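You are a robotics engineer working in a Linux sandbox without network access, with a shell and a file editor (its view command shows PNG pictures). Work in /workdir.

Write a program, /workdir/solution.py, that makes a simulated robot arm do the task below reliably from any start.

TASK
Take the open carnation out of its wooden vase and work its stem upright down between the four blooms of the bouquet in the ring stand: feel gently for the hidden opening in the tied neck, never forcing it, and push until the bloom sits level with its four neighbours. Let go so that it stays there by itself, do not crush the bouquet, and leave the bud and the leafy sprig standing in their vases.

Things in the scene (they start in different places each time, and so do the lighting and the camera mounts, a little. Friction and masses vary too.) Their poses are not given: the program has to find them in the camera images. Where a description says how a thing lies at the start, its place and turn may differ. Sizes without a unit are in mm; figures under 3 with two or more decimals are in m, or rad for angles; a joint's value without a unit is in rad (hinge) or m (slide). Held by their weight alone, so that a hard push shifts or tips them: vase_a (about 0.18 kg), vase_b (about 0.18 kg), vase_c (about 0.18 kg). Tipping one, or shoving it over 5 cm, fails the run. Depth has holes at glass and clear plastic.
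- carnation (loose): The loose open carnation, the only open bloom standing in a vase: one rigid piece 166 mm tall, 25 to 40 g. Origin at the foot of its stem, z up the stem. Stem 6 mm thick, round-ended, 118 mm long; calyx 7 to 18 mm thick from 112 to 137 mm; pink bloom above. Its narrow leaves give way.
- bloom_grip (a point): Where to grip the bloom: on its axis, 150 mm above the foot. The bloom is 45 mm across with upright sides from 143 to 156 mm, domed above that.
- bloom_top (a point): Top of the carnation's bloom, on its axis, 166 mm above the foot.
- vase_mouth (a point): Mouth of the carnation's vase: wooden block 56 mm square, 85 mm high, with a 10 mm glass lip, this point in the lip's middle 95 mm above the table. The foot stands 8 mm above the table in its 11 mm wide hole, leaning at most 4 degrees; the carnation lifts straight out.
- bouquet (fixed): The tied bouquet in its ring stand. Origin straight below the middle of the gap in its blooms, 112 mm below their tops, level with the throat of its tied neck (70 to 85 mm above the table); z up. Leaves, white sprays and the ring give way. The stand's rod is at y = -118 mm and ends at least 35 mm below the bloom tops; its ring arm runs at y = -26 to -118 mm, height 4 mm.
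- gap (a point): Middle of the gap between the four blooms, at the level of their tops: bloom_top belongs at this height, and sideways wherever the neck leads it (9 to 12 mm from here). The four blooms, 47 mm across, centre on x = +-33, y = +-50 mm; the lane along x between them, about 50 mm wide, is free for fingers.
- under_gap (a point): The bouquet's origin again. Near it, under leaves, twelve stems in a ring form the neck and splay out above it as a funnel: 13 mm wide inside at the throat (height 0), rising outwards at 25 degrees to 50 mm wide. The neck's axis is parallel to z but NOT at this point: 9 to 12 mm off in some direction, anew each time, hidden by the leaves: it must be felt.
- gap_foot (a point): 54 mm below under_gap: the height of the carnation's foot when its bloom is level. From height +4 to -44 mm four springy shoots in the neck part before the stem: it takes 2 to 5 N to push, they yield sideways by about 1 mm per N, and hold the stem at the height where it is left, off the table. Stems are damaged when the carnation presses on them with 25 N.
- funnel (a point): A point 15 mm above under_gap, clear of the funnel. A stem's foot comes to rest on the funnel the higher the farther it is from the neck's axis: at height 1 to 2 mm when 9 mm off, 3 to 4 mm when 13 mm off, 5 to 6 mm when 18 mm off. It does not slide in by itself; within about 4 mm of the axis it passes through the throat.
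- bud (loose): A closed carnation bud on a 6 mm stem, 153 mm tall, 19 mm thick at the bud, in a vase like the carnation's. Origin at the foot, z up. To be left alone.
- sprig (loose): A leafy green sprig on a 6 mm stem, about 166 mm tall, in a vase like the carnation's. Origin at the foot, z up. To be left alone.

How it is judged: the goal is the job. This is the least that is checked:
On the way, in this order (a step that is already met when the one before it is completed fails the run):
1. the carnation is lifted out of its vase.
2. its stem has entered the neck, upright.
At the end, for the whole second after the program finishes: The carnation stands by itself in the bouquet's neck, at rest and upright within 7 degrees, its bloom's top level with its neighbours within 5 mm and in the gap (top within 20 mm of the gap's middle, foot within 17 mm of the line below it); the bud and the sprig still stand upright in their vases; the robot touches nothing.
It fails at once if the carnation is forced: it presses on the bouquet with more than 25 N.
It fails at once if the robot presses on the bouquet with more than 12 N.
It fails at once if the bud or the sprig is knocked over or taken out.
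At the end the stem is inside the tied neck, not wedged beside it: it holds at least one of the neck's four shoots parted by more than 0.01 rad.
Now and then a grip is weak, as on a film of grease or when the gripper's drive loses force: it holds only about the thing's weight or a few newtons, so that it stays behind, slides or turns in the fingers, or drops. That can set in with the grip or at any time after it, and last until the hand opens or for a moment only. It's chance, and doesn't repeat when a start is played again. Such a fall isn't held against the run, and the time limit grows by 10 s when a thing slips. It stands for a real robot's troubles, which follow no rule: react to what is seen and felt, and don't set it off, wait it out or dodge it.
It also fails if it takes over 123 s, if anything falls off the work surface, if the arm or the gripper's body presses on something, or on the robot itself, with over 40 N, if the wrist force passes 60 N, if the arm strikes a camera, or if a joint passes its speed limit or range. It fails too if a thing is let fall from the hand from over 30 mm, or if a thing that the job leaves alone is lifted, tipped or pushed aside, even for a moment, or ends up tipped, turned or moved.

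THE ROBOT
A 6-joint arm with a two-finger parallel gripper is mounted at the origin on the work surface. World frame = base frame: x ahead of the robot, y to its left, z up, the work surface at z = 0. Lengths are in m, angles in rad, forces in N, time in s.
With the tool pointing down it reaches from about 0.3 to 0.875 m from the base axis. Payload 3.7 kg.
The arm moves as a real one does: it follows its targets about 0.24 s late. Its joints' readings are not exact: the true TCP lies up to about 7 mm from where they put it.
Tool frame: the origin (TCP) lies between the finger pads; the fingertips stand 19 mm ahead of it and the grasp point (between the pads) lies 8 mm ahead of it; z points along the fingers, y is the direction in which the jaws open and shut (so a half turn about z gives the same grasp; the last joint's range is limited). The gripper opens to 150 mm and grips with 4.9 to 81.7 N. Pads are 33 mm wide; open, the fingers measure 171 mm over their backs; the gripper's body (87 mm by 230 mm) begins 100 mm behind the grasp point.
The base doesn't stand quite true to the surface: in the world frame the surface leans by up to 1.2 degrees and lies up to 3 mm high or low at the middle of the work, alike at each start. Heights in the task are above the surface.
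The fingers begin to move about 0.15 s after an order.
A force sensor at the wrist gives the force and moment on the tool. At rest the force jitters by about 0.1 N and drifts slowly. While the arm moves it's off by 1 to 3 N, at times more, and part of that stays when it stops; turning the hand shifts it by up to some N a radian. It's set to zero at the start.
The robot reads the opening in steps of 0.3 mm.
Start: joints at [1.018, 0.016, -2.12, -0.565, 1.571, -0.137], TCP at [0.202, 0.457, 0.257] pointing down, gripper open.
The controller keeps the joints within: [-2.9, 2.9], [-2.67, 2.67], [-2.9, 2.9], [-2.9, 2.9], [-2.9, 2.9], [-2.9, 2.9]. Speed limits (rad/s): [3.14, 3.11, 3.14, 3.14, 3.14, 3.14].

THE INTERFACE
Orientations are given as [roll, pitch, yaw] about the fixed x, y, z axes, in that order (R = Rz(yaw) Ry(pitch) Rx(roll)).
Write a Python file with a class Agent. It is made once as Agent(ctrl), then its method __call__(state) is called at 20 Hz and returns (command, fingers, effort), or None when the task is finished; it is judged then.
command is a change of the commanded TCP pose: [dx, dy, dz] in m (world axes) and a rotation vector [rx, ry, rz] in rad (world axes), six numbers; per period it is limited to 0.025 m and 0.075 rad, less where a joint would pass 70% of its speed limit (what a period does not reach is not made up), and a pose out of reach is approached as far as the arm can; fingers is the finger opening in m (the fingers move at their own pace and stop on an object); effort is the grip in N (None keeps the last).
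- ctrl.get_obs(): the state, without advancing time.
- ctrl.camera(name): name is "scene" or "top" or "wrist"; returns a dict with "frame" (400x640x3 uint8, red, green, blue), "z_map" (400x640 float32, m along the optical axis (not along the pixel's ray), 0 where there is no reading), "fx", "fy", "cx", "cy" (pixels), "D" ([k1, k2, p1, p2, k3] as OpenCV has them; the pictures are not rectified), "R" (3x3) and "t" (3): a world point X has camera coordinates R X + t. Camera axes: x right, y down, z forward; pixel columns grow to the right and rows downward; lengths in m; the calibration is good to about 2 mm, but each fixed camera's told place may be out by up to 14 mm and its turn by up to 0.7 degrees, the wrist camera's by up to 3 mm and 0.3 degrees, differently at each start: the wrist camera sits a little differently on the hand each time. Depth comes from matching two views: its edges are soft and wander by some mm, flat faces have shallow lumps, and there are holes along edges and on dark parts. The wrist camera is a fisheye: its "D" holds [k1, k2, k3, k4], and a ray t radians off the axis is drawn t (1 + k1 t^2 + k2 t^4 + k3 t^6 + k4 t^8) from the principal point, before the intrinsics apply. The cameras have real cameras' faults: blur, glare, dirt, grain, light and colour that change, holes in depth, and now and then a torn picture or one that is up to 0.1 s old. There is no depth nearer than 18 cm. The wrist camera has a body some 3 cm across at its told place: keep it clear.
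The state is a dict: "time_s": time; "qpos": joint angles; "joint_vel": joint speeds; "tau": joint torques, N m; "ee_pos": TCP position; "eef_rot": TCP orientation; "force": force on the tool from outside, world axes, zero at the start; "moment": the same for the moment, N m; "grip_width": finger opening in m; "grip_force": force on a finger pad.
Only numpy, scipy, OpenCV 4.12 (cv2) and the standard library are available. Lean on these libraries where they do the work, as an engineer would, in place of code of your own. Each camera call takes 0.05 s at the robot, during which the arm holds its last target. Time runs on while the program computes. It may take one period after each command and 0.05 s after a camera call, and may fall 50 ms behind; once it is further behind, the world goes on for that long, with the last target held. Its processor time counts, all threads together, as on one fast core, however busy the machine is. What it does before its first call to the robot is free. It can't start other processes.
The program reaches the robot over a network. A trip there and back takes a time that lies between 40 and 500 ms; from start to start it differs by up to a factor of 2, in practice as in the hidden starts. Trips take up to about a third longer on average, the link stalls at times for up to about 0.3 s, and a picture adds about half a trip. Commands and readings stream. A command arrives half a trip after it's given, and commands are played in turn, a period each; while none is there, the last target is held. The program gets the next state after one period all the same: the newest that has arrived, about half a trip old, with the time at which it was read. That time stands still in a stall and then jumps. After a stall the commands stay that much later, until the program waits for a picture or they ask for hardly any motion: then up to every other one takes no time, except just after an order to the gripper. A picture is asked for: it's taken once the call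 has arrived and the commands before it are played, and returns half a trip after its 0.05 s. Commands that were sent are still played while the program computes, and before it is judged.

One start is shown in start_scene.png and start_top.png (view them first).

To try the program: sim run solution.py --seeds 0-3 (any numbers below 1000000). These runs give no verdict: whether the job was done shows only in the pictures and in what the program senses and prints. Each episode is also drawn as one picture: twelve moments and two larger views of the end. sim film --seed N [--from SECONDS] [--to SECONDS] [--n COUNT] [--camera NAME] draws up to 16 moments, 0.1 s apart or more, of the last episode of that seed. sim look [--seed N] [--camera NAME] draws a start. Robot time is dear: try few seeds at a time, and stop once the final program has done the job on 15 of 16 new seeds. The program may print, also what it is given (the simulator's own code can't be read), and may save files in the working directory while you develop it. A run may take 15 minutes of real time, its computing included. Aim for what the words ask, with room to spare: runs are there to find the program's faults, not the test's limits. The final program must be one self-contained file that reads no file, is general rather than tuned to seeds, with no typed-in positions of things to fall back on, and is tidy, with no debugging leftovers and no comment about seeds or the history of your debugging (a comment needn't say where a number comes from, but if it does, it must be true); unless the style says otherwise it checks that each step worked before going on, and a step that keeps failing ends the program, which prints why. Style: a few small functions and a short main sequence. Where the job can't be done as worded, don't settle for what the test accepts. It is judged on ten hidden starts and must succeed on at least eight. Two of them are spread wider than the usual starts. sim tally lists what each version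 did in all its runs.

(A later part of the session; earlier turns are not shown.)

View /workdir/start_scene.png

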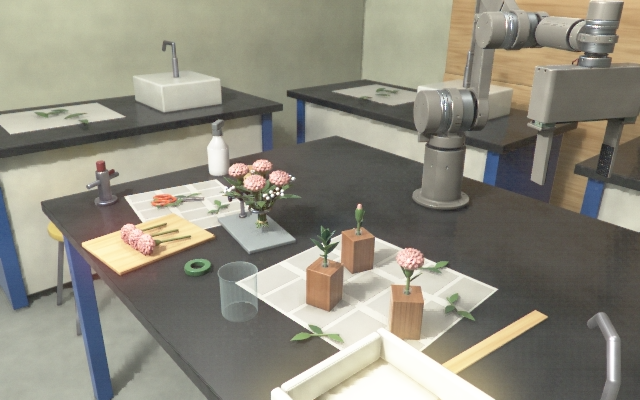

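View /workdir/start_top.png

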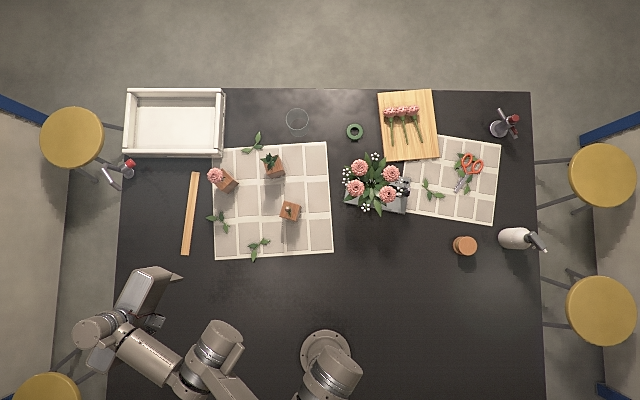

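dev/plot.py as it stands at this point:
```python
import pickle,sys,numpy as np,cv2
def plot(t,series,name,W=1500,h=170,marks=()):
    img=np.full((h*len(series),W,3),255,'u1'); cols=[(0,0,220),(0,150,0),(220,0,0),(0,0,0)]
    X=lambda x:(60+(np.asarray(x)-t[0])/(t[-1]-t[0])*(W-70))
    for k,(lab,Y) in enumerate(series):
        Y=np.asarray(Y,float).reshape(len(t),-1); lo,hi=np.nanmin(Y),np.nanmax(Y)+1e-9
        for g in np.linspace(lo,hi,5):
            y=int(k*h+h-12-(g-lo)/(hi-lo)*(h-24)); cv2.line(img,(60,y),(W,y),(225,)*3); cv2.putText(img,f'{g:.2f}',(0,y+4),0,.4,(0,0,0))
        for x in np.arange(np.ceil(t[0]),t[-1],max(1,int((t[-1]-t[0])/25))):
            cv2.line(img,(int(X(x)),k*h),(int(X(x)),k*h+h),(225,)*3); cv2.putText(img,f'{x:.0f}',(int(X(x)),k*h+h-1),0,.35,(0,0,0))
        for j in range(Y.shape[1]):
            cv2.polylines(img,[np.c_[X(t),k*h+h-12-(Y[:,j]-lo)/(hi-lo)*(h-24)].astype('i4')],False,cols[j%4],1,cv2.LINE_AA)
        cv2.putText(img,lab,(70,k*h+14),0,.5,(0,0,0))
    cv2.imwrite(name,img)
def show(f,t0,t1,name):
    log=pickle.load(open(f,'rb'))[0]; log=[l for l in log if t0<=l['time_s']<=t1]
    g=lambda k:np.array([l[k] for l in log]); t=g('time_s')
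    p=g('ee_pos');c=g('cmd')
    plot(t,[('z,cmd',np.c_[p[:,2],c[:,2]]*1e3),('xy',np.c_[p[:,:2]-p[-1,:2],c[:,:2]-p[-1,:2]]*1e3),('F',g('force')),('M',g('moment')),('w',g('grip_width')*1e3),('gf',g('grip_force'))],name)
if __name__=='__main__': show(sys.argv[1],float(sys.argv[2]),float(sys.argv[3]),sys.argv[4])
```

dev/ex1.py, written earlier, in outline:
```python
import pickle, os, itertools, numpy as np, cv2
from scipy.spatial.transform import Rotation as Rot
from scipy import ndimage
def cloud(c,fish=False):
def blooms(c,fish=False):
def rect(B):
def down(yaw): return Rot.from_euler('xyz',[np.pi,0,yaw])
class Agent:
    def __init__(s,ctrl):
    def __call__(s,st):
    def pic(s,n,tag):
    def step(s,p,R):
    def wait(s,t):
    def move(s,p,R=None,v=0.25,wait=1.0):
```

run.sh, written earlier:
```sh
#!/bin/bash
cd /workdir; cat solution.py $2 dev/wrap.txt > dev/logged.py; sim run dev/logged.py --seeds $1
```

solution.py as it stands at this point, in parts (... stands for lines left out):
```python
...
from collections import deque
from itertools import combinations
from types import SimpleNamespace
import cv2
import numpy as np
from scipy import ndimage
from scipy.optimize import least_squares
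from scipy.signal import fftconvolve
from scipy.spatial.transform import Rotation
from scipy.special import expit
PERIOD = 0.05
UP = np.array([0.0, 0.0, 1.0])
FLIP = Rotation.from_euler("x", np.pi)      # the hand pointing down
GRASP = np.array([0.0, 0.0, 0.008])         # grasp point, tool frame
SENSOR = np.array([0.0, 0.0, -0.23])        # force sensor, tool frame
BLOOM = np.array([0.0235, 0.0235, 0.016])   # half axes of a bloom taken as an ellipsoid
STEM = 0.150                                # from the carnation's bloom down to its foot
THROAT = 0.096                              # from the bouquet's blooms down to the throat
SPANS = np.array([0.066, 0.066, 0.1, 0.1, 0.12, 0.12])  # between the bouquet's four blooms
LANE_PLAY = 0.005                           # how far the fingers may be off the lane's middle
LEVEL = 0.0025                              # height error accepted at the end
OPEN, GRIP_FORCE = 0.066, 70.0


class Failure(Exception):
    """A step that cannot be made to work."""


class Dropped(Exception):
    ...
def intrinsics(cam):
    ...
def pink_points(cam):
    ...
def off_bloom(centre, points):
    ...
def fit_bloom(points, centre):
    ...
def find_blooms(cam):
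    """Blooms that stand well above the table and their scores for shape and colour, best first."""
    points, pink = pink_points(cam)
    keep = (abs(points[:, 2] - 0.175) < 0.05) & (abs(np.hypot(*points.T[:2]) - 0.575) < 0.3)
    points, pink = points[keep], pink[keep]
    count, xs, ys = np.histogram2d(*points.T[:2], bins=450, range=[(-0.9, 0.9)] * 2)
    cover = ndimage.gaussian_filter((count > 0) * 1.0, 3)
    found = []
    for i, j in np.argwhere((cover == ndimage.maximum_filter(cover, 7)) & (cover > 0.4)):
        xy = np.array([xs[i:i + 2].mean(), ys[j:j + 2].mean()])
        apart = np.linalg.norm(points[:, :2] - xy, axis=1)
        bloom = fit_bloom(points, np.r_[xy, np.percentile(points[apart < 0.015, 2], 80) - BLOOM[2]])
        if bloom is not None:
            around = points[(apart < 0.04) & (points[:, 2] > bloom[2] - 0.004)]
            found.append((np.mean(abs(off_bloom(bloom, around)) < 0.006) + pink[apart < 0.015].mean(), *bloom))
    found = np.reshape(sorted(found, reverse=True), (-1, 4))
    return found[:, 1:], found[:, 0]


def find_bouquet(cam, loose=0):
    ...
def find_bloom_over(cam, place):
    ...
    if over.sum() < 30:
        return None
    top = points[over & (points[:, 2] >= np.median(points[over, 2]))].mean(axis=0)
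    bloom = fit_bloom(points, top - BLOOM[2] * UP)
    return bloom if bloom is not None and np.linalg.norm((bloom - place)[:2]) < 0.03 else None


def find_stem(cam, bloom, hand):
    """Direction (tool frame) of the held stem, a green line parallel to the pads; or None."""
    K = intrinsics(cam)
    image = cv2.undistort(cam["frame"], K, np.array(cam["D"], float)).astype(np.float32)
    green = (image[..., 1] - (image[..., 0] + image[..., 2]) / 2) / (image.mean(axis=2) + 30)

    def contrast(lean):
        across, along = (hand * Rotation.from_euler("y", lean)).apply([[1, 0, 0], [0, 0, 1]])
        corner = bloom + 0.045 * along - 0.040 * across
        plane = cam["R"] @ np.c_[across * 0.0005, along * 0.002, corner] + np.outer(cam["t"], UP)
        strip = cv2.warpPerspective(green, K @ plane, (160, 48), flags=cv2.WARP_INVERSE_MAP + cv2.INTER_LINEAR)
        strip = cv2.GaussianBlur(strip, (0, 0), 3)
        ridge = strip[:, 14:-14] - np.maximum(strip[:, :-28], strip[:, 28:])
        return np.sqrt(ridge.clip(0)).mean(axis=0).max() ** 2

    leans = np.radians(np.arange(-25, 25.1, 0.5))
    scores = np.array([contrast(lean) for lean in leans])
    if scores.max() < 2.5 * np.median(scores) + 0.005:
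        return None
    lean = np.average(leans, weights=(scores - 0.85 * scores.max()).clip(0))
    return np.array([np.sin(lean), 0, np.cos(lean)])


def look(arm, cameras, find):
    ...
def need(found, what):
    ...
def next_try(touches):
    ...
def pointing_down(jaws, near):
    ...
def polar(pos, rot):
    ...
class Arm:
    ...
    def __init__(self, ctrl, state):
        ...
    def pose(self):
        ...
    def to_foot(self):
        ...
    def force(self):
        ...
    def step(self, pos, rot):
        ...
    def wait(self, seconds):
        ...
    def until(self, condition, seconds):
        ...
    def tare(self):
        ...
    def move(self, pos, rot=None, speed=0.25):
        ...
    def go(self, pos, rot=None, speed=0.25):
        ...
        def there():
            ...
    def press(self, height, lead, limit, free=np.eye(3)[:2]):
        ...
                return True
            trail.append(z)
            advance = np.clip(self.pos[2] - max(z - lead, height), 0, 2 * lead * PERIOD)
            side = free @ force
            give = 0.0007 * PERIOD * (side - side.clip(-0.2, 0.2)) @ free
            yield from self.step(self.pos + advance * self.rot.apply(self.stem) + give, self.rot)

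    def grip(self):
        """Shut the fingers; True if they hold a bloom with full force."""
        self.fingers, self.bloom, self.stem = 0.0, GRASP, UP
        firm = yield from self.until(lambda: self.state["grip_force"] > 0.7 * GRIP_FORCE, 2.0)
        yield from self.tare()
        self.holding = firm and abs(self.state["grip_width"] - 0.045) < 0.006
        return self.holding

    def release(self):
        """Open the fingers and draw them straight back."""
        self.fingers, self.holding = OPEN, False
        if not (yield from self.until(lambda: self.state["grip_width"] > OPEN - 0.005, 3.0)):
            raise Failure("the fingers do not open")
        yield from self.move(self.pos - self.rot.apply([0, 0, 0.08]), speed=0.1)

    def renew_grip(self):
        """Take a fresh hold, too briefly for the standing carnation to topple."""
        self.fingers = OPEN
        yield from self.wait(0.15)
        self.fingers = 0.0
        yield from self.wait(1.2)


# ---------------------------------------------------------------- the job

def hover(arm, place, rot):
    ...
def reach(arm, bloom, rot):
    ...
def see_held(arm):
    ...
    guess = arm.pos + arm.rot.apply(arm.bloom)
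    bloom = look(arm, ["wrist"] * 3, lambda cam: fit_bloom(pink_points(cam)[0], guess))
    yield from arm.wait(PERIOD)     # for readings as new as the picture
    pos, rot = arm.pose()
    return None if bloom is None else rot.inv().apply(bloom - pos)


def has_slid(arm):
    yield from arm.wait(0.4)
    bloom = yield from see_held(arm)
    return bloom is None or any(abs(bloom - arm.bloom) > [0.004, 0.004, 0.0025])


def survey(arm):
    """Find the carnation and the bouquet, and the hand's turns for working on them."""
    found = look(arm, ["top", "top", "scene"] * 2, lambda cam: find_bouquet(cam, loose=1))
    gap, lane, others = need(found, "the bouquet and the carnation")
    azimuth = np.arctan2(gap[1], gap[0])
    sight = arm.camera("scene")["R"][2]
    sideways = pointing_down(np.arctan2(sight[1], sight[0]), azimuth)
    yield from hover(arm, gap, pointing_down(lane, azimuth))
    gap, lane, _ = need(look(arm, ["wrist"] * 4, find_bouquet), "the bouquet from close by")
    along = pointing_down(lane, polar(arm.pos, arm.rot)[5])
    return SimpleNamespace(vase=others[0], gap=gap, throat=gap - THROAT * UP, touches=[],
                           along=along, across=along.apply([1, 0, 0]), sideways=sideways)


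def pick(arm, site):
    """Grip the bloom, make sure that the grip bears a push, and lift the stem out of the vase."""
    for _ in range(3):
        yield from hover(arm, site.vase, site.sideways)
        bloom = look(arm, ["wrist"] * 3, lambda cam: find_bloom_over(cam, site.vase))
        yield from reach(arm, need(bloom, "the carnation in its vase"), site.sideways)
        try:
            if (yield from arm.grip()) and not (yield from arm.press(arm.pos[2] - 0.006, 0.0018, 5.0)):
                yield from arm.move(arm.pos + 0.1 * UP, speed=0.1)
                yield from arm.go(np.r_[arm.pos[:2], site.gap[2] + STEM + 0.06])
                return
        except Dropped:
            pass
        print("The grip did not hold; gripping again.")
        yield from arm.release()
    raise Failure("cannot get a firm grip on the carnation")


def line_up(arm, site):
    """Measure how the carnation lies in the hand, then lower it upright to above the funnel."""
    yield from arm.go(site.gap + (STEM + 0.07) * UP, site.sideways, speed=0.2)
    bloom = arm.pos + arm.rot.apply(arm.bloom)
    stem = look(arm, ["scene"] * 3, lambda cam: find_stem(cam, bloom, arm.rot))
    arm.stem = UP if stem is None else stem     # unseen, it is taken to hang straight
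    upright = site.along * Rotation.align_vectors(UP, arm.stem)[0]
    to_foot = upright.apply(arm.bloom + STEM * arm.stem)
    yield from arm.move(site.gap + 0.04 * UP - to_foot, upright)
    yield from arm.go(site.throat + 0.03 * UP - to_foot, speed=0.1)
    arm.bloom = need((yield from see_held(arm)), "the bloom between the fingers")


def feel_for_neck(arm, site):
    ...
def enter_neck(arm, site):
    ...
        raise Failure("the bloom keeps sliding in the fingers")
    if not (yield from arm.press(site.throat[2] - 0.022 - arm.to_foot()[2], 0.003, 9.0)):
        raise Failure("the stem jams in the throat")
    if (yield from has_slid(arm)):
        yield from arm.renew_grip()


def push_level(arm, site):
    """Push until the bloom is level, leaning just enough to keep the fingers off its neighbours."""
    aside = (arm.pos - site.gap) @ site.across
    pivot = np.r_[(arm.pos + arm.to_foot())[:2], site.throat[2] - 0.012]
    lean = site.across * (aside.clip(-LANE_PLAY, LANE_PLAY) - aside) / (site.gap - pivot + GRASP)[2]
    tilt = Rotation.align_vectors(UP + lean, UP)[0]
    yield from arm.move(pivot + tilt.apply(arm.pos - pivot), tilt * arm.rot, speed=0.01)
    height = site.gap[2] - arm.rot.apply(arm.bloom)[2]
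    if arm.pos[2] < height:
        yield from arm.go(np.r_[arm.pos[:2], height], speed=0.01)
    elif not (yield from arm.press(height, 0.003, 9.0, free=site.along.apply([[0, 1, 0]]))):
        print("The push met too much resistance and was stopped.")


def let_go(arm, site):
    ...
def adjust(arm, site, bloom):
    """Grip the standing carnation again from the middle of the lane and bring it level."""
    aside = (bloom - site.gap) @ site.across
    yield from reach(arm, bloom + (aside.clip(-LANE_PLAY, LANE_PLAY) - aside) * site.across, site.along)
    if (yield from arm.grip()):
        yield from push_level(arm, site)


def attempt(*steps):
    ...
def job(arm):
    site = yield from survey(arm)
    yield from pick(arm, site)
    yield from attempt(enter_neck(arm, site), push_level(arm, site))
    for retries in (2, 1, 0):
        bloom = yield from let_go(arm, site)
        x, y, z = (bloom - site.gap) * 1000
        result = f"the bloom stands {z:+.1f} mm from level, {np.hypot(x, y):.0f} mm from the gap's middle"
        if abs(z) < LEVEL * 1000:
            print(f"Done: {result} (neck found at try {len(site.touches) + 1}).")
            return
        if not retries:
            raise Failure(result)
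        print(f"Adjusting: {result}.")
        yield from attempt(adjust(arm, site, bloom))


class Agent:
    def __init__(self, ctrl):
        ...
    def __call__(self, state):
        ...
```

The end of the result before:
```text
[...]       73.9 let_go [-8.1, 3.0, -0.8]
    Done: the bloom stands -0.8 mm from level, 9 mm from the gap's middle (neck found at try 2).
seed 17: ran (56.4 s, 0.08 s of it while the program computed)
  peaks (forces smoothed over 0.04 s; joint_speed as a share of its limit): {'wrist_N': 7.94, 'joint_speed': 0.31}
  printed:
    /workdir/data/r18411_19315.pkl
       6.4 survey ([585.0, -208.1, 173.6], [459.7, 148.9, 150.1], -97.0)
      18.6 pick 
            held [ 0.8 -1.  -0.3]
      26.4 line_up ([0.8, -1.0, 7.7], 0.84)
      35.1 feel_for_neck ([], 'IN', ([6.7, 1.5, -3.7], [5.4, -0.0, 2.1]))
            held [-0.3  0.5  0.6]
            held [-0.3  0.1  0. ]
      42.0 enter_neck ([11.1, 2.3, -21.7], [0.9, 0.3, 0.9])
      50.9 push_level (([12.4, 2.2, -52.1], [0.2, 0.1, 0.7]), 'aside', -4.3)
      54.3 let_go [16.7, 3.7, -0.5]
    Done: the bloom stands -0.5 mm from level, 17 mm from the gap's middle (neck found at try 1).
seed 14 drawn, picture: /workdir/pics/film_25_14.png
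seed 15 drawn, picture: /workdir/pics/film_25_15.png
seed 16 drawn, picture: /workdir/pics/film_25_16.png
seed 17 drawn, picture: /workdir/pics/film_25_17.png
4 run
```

```bash
cd /workdir; cat > dev/pg.py <<'E'
import sys; sys.path.insert(0,'dev'); sys.path.insert(0,'.')
from plot import *
from solution import find_bouquet
ims=[]
for f in sys.argv[3:]:
    log,pics=pickle.load(open(f,'rb')); gap=find_bouquet([p for p in pics if p[1]=='wrist'][0][2])[0]
    log=[l for l in log if float(sys.argv[1])<=l['time_s']<=float(sys.argv[2]) and l['grip_force']>10 and l['ee_pos'][2]<gap[2]+.075 and np.linalg.norm((l['ee_pos']-gap)[:2])<.03]
    g=lambda k:np.array([l[k] for l in log]); t=g('time_s'); M=g('moment')-g('moment')[25:35].mean(0); F=g('force')-g('force')[25:35].mean(0)
    p=(g('ee_pos')-gap)*1e3
    plot(t,[(f+' F(x,y from M), Fz',np.c_[-M[:,1]/.385,M[:,0]/.385,F[:,2]]),('tcp xy, foot z/5',np.c_[p[:,:2],(p[:,2]-62)/5])],'pics/tmp.png',h=190); ims.append(cv2.imread('pics/tmp.png'))
cv2.imwrite('pics/a.png',np.vstack(ims))
E
python3 dev/pg.py 0 99 data/r18410_19312.pkl data/r18410_19314.pkl data/r18411_19315.pkl data/r18411_19313.pkl
cat > dev/v5.py <<'E'
import sys,pickle; sys.path.insert(0,'dev'); sys.path.insert(0,'.')
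from ex1 import cloud
from solution import *
T=[]
for f in sys.argv[1:]:
    log,pics=pickle.load(open(f,'rb')); W=[p for p in pics if p[1]=='wrist']; c=W[0][2]; gap=find_bouquet(c)[0]; fin=(find_bloom_over(W[-1][2],gap)-gap)*1e3
    P=(cloud(c,True)-gap+THROAT*UP).reshape(-1,3)*1e3; P=P[np.hypot(P[:,0],P[:,1])<30]
    im=np.zeros((360,360,3),'u1'); col=cv2.applyColorMap(np.clip((P[:,2]+15)/45*255,0,255).astype('u1'),cv2.COLORMAP_TURBO)[:,0]
    for p,k in zip(P,col): cv2.circle(im,(int(180+6*p[0]),int(180-6*p[1])),7,k.tolist(),-1)
    cv2.circle(im,(180,180),63,(255,255,255)); cv2.drawMarker(im,(int(180+6*fin[0]),int(180-6*fin[1])),(255,0,255),thickness=2); T.append(im)
cv2.imwrite('pics/b.png',np.vstack([np.hstack(T[:4]),np.hstack(T[4:])]))
E
python3 dev/v5.py data/r18410_19312.pkl data/r18410_19314.pkl data/r18411_19313.pkl data/r18411_19315.pkl data/r17701_*
```

View /workdir/pics/a.png

View /workdir/pics/b.png

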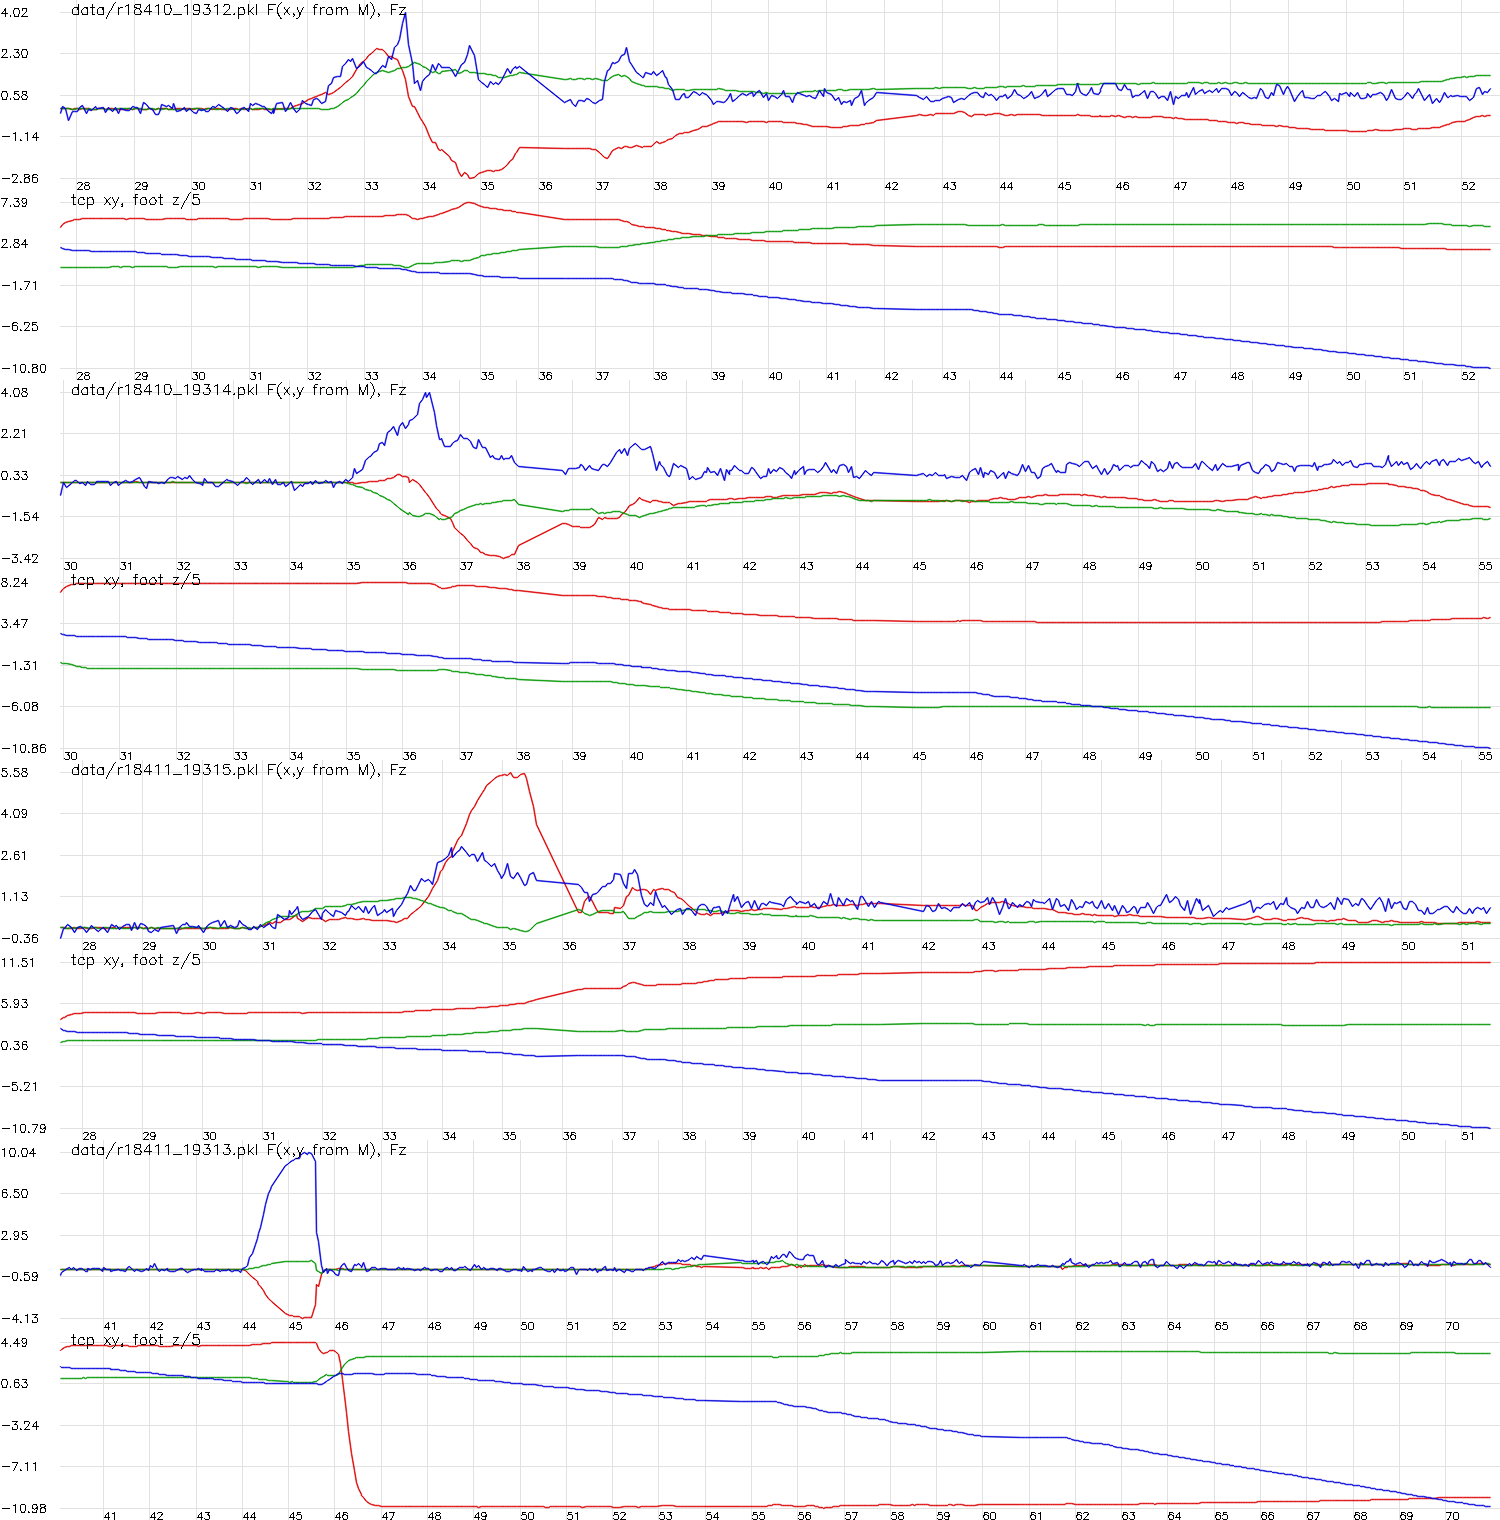

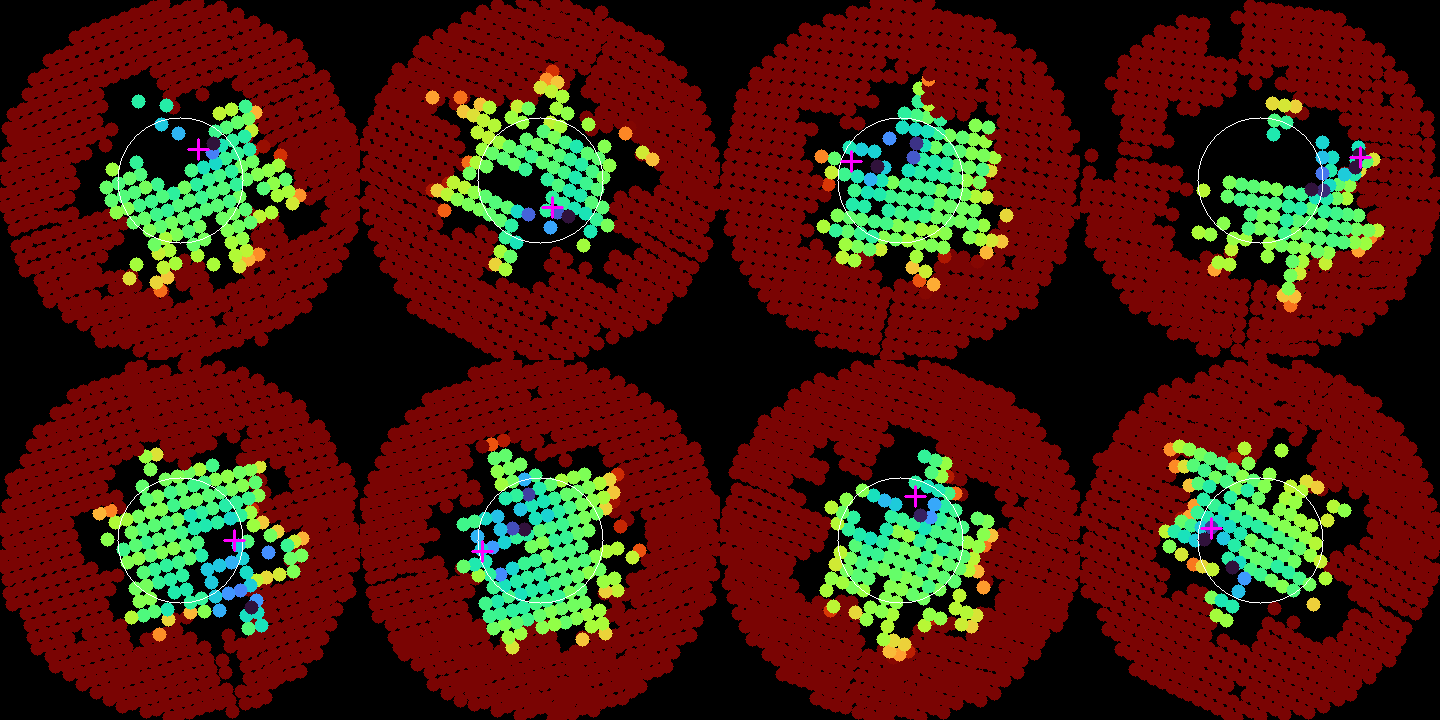

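```bash
cd /workdir; cat > dev/inj2.txt <<'E'

def job(arm):
    site = yield from survey(arm)
    yield from pick(arm, site)
    yield from enter_neck(arm, site)
    yield from push_level(arm, site)
    home, rot = arm.pos.copy(), arm.rot
    pivot = np.r_[(arm.pos + arm.to_foot())[:2], site.throat[2] - 0.012]
    def where(g):
        b = fit_bloom(pink_points(arm.camera('wrist'))[0], g); return b
    out = (home - site.gap) * [1, 1, 0]; out /= np.linalg.norm(out); tan = np.cross(UP, out)
    for d in (0 * out, -0.004 * out, -0.008 * out, 0.003 * out, -0.004 * out + 0.004 * tan):
        tilt = Rotation.align_vectors(UP + d / 0.116, UP)[0]
        yield from arm.move(pivot + tilt.apply(home - pivot), tilt * rot, speed=0.01); yield from arm.wait(1.0)
        b0 = where(arm.pos + arm.rot.apply(arm.bloom)); f = arm.force()
        arm.fingers, arm.holding = OPEN, False
        yield from arm.wait(0.8); b1 = where(b0)
        yield from arm.wait(1.5); b2 = where(b1)
        print('held', (b0 - site.gap) * 1e3, f, 'free', (b1 - site.gap) * 1e3, (b2 - site.gap) * 1e3)
        arm.fingers = 0.0; yield from arm.wait(0.8)
    yield from let_go(arm, site)
E
dev/run.sh 17 "dev/inj2.txt dev/trace.txt"
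```

```text
seed 17: ran (101.22 s)
  peaks (forces smoothed over 0.04 s; joint_speed as a share of its limit): {'wrist_N': 14.81, 'joint_speed': 0.31}
  printed:
    /workdir/data/r18733_23601.pkl
       6.3 survey ([584.8, -208.2, 173.7], [459.7, 148.9, 150.1], -97.0)
    The grip did not hold; gripping again.
      29.6 pick 
            held [ 0.2 -1.4 -0.3]
      37.4 line_up ([0.2, -1.4, 7.7], 2.7)
      45.9 feel_for_neck ([], 'IN', ([5.7, 0.1, -3.7], [0.7, 0.1, 1.6]))
            held [-0.3 -0.   0.1]
            held [-0.2  0.   0.1]
      52.7 enter_neck ([7.3, 1.1, -21.7], [0.4, 0.4, 0.7])
      61.5 push_level (([7.4, 1.0, -51.9], [0.4, 0.9, 0.9]), 'aside', -1.7)
    held [7.5722 1.5769 0.3393] [0.2995 0.9305 0.5852] free [16.5136  4.9339 -0.0452] [16.6577  4.868  -0.0146]
    held [ 4.6335  5.5144 -1.1997] [-2.638   0.0508 -1.6117] free [ 9.9044  9.3473 -1.3782] [ 9.9783  9.1982 -1.4392]
    held [ 2.4326  9.2783 -3.705 ] [ 1.1337 -0.0088  0.3143] free [ 8.3601 10.3633 -4.0767] [ 8.4094 10.4013 -4.041 ]
    held [10.4765  9.1426 -4.8128] [-0.1553 -8.7298 -1.8806] free [ 9.7247  9.6857 -4.84  ] [ 9.7398  9.6706 -4.8087]
    held [ 4.6221 10.427  -5.3679] [-3.7147  0.6958 -0.8082] free [ 7.9268 11.1508 -5.5714] [ 7.7822 11.2513 -5.502 ]
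      99.1 let_go [7.3, 11.7, -6.8]
seed 17 drawn, picture: /workdir/pics/film_26_17.png
1 run
```

```bash
cd /workdir; cat > dev/t6.py <<'E'
import sys,glob,pickle; sys.path.insert(0,'dev'); sys.path.insert(0,'.')
from ex1 import cloud
from plot import *
from solution import *
np.set_printoptions(precision=1,suppress=True,linewidth=200)
for f in sorted(glob.glob('data/r1*')):
    log,pics=pickle.load(open(f,'rb')); tag,n,c,st=[p for p in pics if p[1]=='wrist' and p[3]['grip_force']>10][0]
    R=Rotation.from_euler('xyz',st['eef_rot']); b=R.inv().apply(fit_bloom(pink_points(c)[0],st['ee_pos']+R.apply(GRASP))-st['ee_pos'])
    Q=((cloud(c,True)-st['ee_pos'])@R.as_matrix()-b)*1e3
    m=(abs(Q[...,0])<14)&(abs(Q[...,1])<12)&(Q[...,2]>80)&(Q[...,2]<150); q=Q[m]
    print(f,round(st['ee_pos'][2],3),m.sum(),'lean x,y deg',np.degrees(np.median((q[:,:2]-[2.5,0])/q[:,2:],0)) if len(q) else None)
ims=[]
for f in ('data/r18411_19313.pkl','data/r18733_23601.pkl','data/r18411_19315.pkl'):
    log=[l for l in pickle.load(open(f,'rb'))[0] if 12<l['time_s']<30]; g=lambda k:np.array([l[k] for l in log])
    plot(g('time_s'),[('z',np.c_[g('ee_pos')[:,2],g('cmd')[:,2]].clip(0,.17)*1e3),('F',g('force')),('gf,w',np.c_[g('grip_force'),g('grip_width')*1e3])],'pics/tmp.png',h=130); ims.append(cv2.imread('pics/tmp.png'))
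cv2.imwrite('pics/a.png',np.vstack(ims))
E
python3 dev/t6.py
```

View /workdir/pics/a.png

```text
data/r16630_3599.pkl 0.403 9 lean x,y deg [-0.5  0.8]
data/r16630_3602.pkl 0.395 14 lean x,y deg [-0.2  1.3]
data/r16942_5679.pkl 0.395 22 lean x,y deg [0.5 0.8]
data/r16942_5681.pkl 0.399 21 lean x,y deg [-0.3  1.1]
data/r16942_5682.pkl 0.399 16 lean x,y deg [0.8 0.8]
data/r16942_5683.pkl 0.394 3 lean x,y deg [-0.1  0.6]
data/r17118_6818.pkl 0.403 22 lean x,y deg [-0.   0.8]
data/r17128_6967.pkl 0.39 19 lean x,y deg [0.  1.4]
data/r17701_11997.pkl 0.392 19 lean x,y deg [0.3 1.7]
data/r17701_11998.pkl 0.4 5 lean x,y deg [0.1 1.2]
data/r17701_12000.pkl 0.395 20 lean x,y deg [0.5 1.7]
data/r17701_12002.pkl 0.383 19 lean x,y deg [0.8 0.3]
data/r17891_16602.pkl 0.396 21 lean x,y deg [0.2 1.2]
data/r17891_16603.pkl 0.396 17 lean x,y deg [0.6 0.5]
data/r18410_19312.pkl 0.27 35 lean x,y deg [0.1 1.4]
data/r18410_19314.pkl 0.27 18 lean x,y deg [0.1 0.8]
data/r18411_19313.pkl 0.273 20 lean x,y deg [-1.  -2.2]
data/r18411_19315.pkl 0.267 13 lean x,y deg [0.6 0.8]
data/r18733_23601.pkl 0.267 23 lean x,y deg [ 1.8 -0.7]
```

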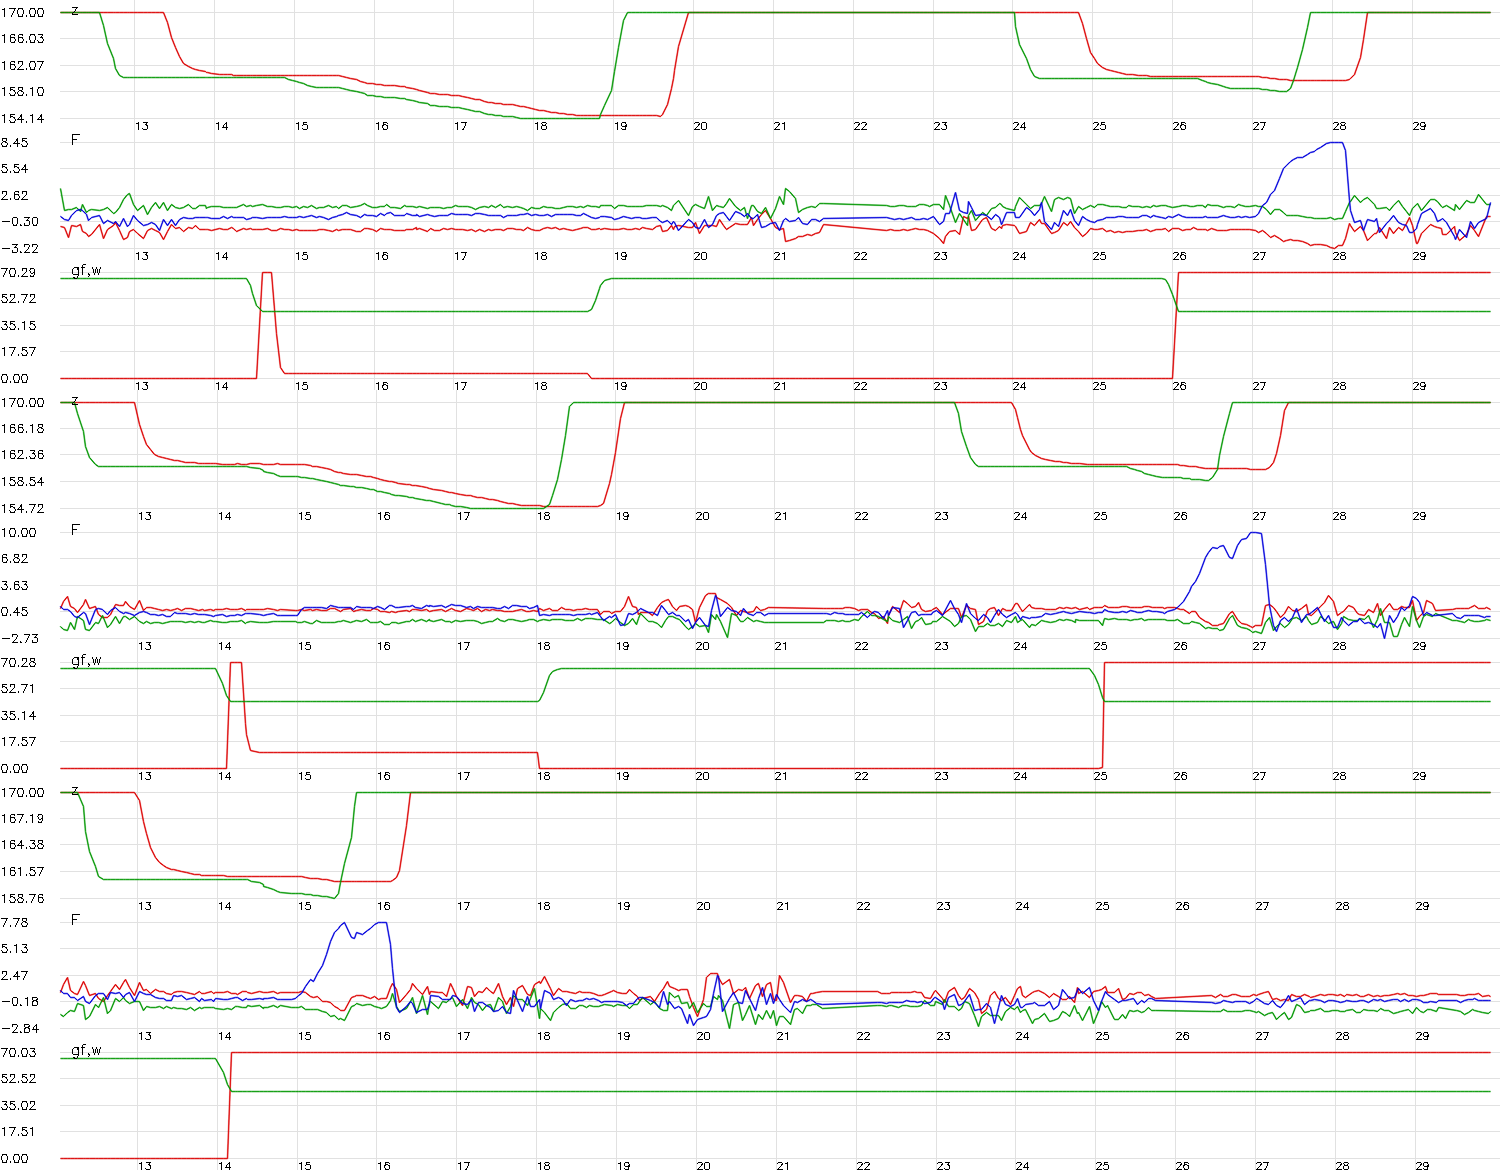

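```bash
cd /workdir; cat > dev/t7.py <<'E'
import sys,glob,pickle; sys.path.insert(0,'dev'); sys.path.insert(0,'.')
from ex1 import cloud
from solution import *
np.set_printoptions(precision=1,suppress=True,linewidth=200)
T=[]
for f in sorted(glob.glob('data/r1*')):
    log,pics=pickle.load(open(f,'rb')); W=[p for p in pics if p[1]=='wrist' and p[3]['grip_force']>10]; s=''
    for k,(tag,n,c,st) in enumerate(W[:2]):
        R=Rotation.from_euler('xyz',st['eef_rot']); b=R.inv().apply(fit_bloom(pink_points(c)[0],st['ee_pos']+R.apply(GRASP))-st['ee_pos'])
        Q=((cloud(c,True)-st['ee_pos'])@R.as_matrix()-b)*1e3
        m=(abs(Q[...,0])<14)&(abs(Q[...,1])<12)&(Q[...,2]>70)&(Q[...,2]<150); q=Q[m]
        if k==0:
            print(f,m.sum(),'z',np.percentile(q[:,2],[0,50,100]),'sd',np.degrees(np.std((q[:,:2]-[2.5,0])/q[:,2:],0)))
            h=cv2.applyColorMap(np.clip(np.nan_to_num(Q[...,2])/260*255,0,255).astype('u1'),cv2.COLORMAP_TURBO); h[c['z_map']==0]=0
            T.append(cv2.resize(np.vstack([c['frame'][192:222,304:334,::-1],h[192:222,304:334]]),None,fx=5,fy=5,interpolation=cv2.INTER_NEAREST))
T.append(T[0]*0)
cv2.imwrite('pics/a.png',np.vstack([np.hstack(T[:10]),np.hstack(T[10:20])]))
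E
python3 dev/t7.py
```

View /workdir/pics/a.png

```text
data/r16630_3599.pkl 9 z [ 95.  114.9 135.2] sd [0.4 0.5]
data/r16630_3602.pkl 15 z [ 76.1 108.  131.4] sd [0.9 0.8]
data/r16942_5679.pkl 23 z [ 74.1 106.8 146.3] sd [0.8 0.9]
data/r16942_5681.pkl 21 z [ 82.  118.4 146. ] sd [0.5 0.8]
data/r16942_5682.pkl 16 z [ 80.  103.1 139.2] sd [1.8 1.3]
data/r16942_5683.pkl 3 z [126.9 133.4 144.4] sd [0.4 0.4]
data/r17118_6818.pkl 22 z [ 82.  112.9 146.4] sd [0.5 0.8]
data/r17128_6967.pkl 19 z [ 92.7 113.3 146. ] sd [0.7 0.8]
data/r17701_11997.pkl 19 z [ 81.9 117.5 142. ] sd [1.  0.7]
data/r17701_11998.pkl 5 z [101.9 122.9 142.1] sd [1.1 0.5]
data/r17701_12000.pkl 20 z [ 87.8 107.4 141.7] sd [0.4 0.7]
data/r17701_12002.pkl 19 z [ 87.1 109.1 141.2] sd [1.2 0.7]
data/r17891_16602.pkl 22 z [ 73.9 112.4 145.1] sd [0.8 0.8]
data/r17891_16603.pkl 17 z [ 84.5 104.4 147.6] sd [0.5 0.7]
data/r18410_19312.pkl 35 z [ 80.8 127.2 146.1] sd [3.2 2.5]
data/r18410_19314.pkl 18 z [ 90.  135.7 148.3] sd [2.8 3.6]
data/r18411_19313.pkl 20 z [106.8 136.4 144.8] sd [2.5 1.8]
data/r18411_19315.pkl 13 z [111.2 126.  141.4] sd [2.  2.5]
data/r18733_23601.pkl 24 z [ 70.9 109.9 148.1] sd [1.5 1.5]
```

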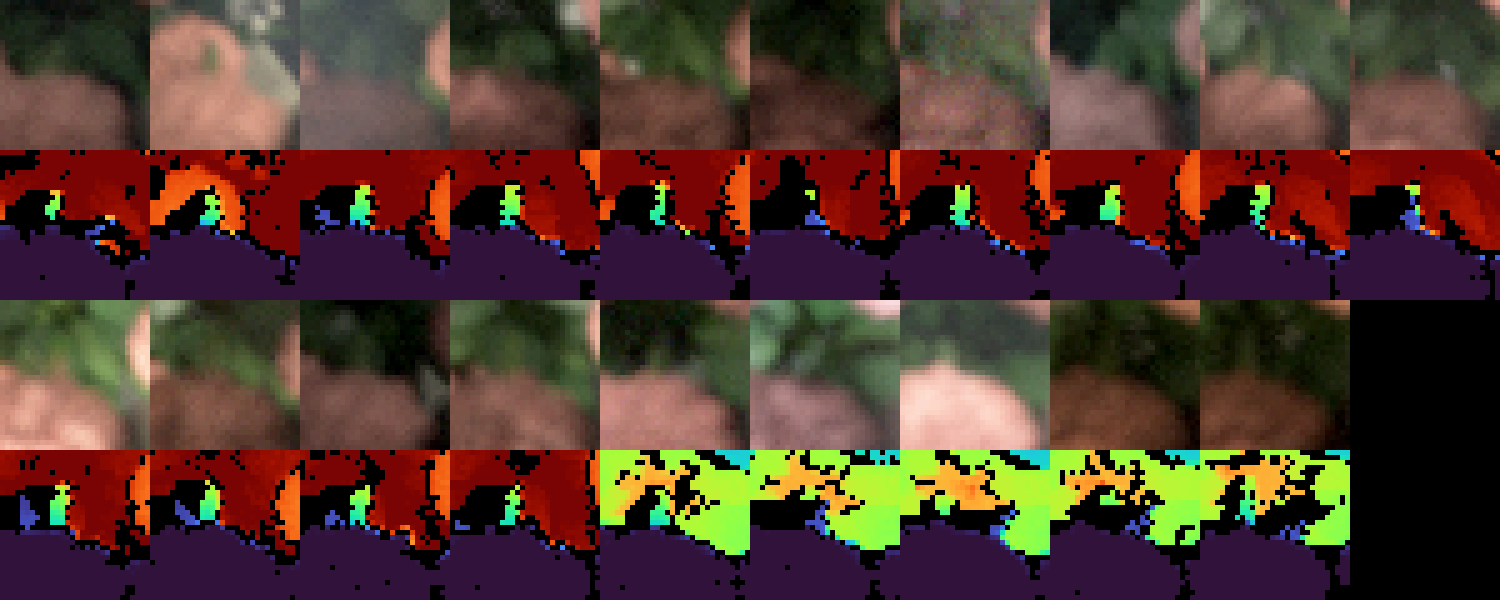

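```bash
cd /workdir; python3 - <<'E'
s=open('/workdir/solution.py').read()
def rep(a,b):
    global s
    assert s.count(a)==1,a
    s=s.replace(a,b)
def between(a,b,new):
    global s
    s=s[:s.index(a)]+new+s[s.index(b):]
between("LANE_PLAY =","OPEN, GRIP",'''PLAY = np.array([0.005, 0.007, 0.0])        # how far the hand ends off the gap: across, along the lane
LEVEL, CENTRED = 0.0025, 0.016              # accepted at the end: off level, off the gap's middle
''')
rep('''            found.append((np.mean(abs(off_bloom(bloom, around)) < 0.006) + pink[apart < 0.015].mean(), *bloom))
''','''            shape = np.mean(abs(off_bloom(bloom, around)) < 0.006)
            found.append((shape + pink[apart < 0.015].mean(), *bloom))
''')
between("def find_stem","def look",'''def find_lean(cam, bloom):
    """Run per unit of drop, across the view, of the green stem that hangs from `bloom`; or None."""
    K = intrinsics(cam)
    image = cv2.undistort(cam["frame"], K, np.array(cam["D"], float)).astype(np.float32)
    green = (image[..., 1] - (image[..., 0] + image[..., 2]) / 2) / (image.mean(axis=2) + 30)
    across = np.cross(UP, bloom + cam["R"].T @ cam["t"])
    across /= np.linalg.norm(across)

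    def contrast(slope):
        down = slope * across - UP
        corner = bloom + 0.045 * down - 0.040 * across
        plane = cam["R"] @ np.c_[across * 0.0005, down * 0.002, corner] + np.outer(cam["t"], UP)
        strip = cv2.warpPerspective(green, np.linalg.inv(K @ plane), (160, 48))
        strip = cv2.GaussianBlur(strip, (0, 0), 3)
        ridge = strip[:, 14:-14] - np.maximum(strip[:, :-28], strip[:, 28:])
        return np.sqrt(ridge.clip(0)).mean(axis=0).max() ** 2

    slopes = np.linspace(-0.4, 0.4, 101)
    scores = np.array([contrast(slope) for slope in slopes])
    if scores.max() < 2.5 * np.median(scores) + 0.005:
        return None
    return across * np.average(slopes, weights=(scores - 0.85 * scores.max()).clip(0))


''')
between("    def grip(self)","    def renew_grip",'''    def grip(self):
        """Shut the fingers; True if they hold a bloom with full force."""
        def firm():
            return self.state["grip_force"] > 0.7 * GRIP_FORCE and abs(self.state["grip_width"] - 0.045) < 0.006

        self.fingers, self.bloom, self.stem = 0.0, GRASP, UP
        yield from self.until(firm, 2.0)
        yield from self.tare()
        self.holding = firm()
        return self.holding

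    def release(self):
        """Open the fingers, slowly so that a sprung stem does not fling the bloom, and draw back."""
        self.holding = False
        for self.fingers in np.r_[np.linspace(0.043, 0.056, 20), OPEN]:
            yield from self.wait(PERIOD)
        if not (yield from self.until(lambda: self.state["grip_width"] > OPEN - 0.005, 3.0)):
            raise Failure("the fingers do not open")
        yield from self.move(self.pos - self.rot.apply([0, 0, 0.08]), speed=0.1)

''')
between("def survey","def pick",'''def survey(arm):
    """Find the carnation and the bouquet, and the hand's turns along and across the lane."""
    found = look(arm, ["top", "top", "scene"] * 2, lambda cam: find_bouquet(cam, loose=1))
    gap, lane, (vase, *_) = need(found, "the bouquet and the carnation")
    yield from hover(arm, gap, pointing_down(lane, np.arctan2(gap[1], gap[0])))
    gap, lane, _ = need(look(arm, ["wrist"] * 4, find_bouquet), "the bouquet from close by")
    along = pointing_down(lane, polar(arm.pos, arm.rot)[5])
    crosswise = pointing_down(lane + np.pi / 2, np.arctan2(gap[1] + vase[1], gap[0] + vase[0]))
    return SimpleNamespace(vase=vase, gap=gap, throat=gap - THROAT * UP, touches=[],
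                           along=along, crosswise=crosswise)


''')
s=s.replace("site.vase, site.sideways","site.vase, site.crosswise").replace('vase"), site.sideways','vase"), site.crosswise')
between("    yield from arm.go(site.gap + (STEM + 0.07)","    upright = ",'''    stem = UP
    for rot in (site.crosswise, site.along):
        yield from arm.go(site.gap + (STEM + 0.07) * UP, rot, speed=0.2)
        lean = look(arm, ["scene"] * 2, lambda cam: find_lean(cam, arm.pos + arm.rot.apply(arm.bloom)))
        if lean is None:
            print("The stem is not visible from this side; taking it to hang straight.")
        else:
            stem = stem + rot.inv().apply(lean)
    arm.stem = stem / np.linalg.norm(stem)
''')
between("def push_level","    tilt = ",'''def inwards(site, place):
    """The level step that brings `place` within PLAY of the gap's middle."""
    off = site.along.inv().apply((place - site.gap) * [1, 1, 0])
    return site.along.apply(off.clip(-PLAY, PLAY) - off)


def push_level(arm, site):
    """Push until the bloom is level, leaning it a little towards the middle of the gap.

    The lean keeps the fingers off the other blooms, and the carnation from sagging outwards.
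    """
    pivot = np.r_[(arm.pos + arm.to_foot())[:2], site.throat[2] - 0.008]
    lean = inwards(site, arm.pos) / (site.gap - pivot + GRASP)[2]
''')
between("    aside = (bloom - site.gap)","    if (yield from arm.grip()):\n        yield from push",'''    across = site.along.apply([1, 0, 0])
    yield from reach(arm, bloom + across * (inwards(site, bloom) @ across), site.along)
''')
between("        x, y, z = (bloom",'            print(f"Done','''        high, aside = bloom[2] - site.gap[2], np.linalg.norm((bloom - site.gap)[:2])
        result = f"the bloom stands {high * 1000:+.1f} mm from level, {aside * 1000:.0f} mm from the middle"
        if abs(high) < LEVEL and aside < CENTRED:
''')
rep("def has_slid(arm):\n",'def has_slid(arm):\n    """Whether the bloom has moved in the fingers since it was measured."""\n')
open('/workdir/solution.py','w').write(s)
t=open('/workdir/dev/trace.txt').read().replace("round(float(np.degrees(arm.stem[0])), 2)","np.degrees(arm.stem[:2]).round(2).tolist()").replace("mm((arm.pos - s.gap) @ s.across).item()","mm(arm.pos + arm.rot.apply(arm.bloom) - s.gap).tolist()")
open('/workdir/dev/trace.txt','w').write(t)
E
grep -n "sideways\|site.across\|LANE_PLAY" solution.py; dev/run.sh 14,15,17 dev/trace.txt
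```

```text
4:foot is set down lightly, and the height and sideways push of each stop tell where to try
seed 14: ran (74.56 s)
  peaks (forces smoothed over 0.04 s; joint_speed as a share of its limit): {'wrist_N': 9.88, 'joint_speed': 0.36}
  printed:
    /workdir/data/r19261_25349.pkl
       5.2 survey ([583.2, -185.1, 176.8], [478.8, 248.6, 146.7], -69.0)
      18.2 pick 
            held [ 0. -0.  0.]
      29.3 line_up ([0.0, -0.0, 8.0], [0.45, 0.9])
      51.2 feel_for_neck ([([5.5, 0.0, 0.6], [-2.5, -0.2, 5.0]), ([-6.0, -5.0, 2.0], [1.9, 1.5, 5.4])], 'IN', ([-2.9, 6.6, -3.7], [0.6, -0.1, 0.5]))
            held [-0.1 -0.1  0.1]
            held [-0.1 -0.1  0.1]
      58.4 enter_neck ([-2.2, 6.7, -21.7], [0.4, 0.1, 0.8])
      67.9 push_level (([-1.1, 7.9, -52.0], [0.1, -0.2, 0.7]), 'aside', [-0.3, 5.4, 0.0])
      72.3 let_go [-0.3, 6.9, -0.2]
    Done: the bloom stands -0.2 mm from level, 7 mm from the middle (neck found at try 3).
seed 15: ran (63.07 s)
  peaks (forces smoothed over 0.04 s; joint_speed as a share of its limit): {'wrist_N': 9.32, 'joint_speed': 0.39}
  printed:
    /workdir/data/r19262_25348.pkl
       4.6 survey ([630.8, -50.4, 176.6], [477.9, 253.9, 154.6], 64.0)
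      18.6 pick 
            held [ 0.5 -3.7 -0.4]
      29.5 line_up ([0.5, -3.7, 7.6], [1.81, 2.36])
      38.7 feel_for_neck ([], 'IN', ([6.0, -1.2, -3.9], [0.0, -1.8, 1.2]))
            held [-0.2  0.1  0.1]
            held [-0.2 -0.   0.1]
      46.0 enter_neck ([5.7, -4.8, -21.7], [0.1, -0.9, 0.4])
      56.3 push_level (([6.8, -5.4, -51.9], [-0.8, -1.5, 0.8]), 'aside', [1.7, -3.1, 0.0])
      60.8 let_go [1.5, -4.1, 0.1]
    Done: the bloom stands +0.1 mm from level, 4 mm from the middle (neck found at try 1).
seed 17: ran (81.68 s)
  peaks (forces smoothed over 0.04 s; joint_speed as a share of its limit): {'wrist_N': 8.39, 'joint_speed': 0.36}
  printed:
    /workdir/data/r19261_25347.pkl
       5.6 survey ([584.9, -208.2, 173.6], [459.7, 148.9, 150.1], -97.0)
      18.2 pick 
            held [ 0.5 -1.1 -0.1]
      28.7 line_up ([0.5, -1.1, 7.9], [0.7, 1.0])
      37.4 feel_for_neck ([], 'IN', ([6.2, 1.0, -3.8], [0.7, 1.1, 1.4]))
            held [-0.1  0.1  0.1]
            held [-0.1  0.2  0.1]
      44.0 enter_neck ([8.9, 2.7, -21.7], [0.7, 0.3, 0.8])
      53.0 push_level (([10.8, 2.5, -51.9], [0.4, 0.1, 0.4]), 'aside', [10.5, 2.4, 0.0])
      57.3 let_go [17.1, 4.3, -1.3]
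    Adjusting: the bloom stands -1.3 mm from level, 18 mm from the middle.
      64.1 push_level (([20.0, 2.6, -54.5], [-5.3, 0.7, -1.9]), 'aside', [8.4, 4.0, 0.0])
      68.4 let_go [17.2, 4.2, -1.6]
    Adjusting: the bloom stands -1.6 mm from level, 18 mm from the middle.
      75.2 push_level (([20.3, 2.6, -54.7], [-5.0, 0.6, -1.6]), 'aside', [8.4, 4.0, 0.0])
      79.6 let_go [17.4, 4.4, -1.8]
    Stopped: the bloom stands -1.8 mm from level, 18 mm from the middle.
seed 14 drawn, picture: /workdir/pics/film_29_14.png
seed 15 drawn, picture: /workdir/pics/film_29_15.png
seed 17 drawn, picture: /workdir/pics/film_29_17.png
3 run
```

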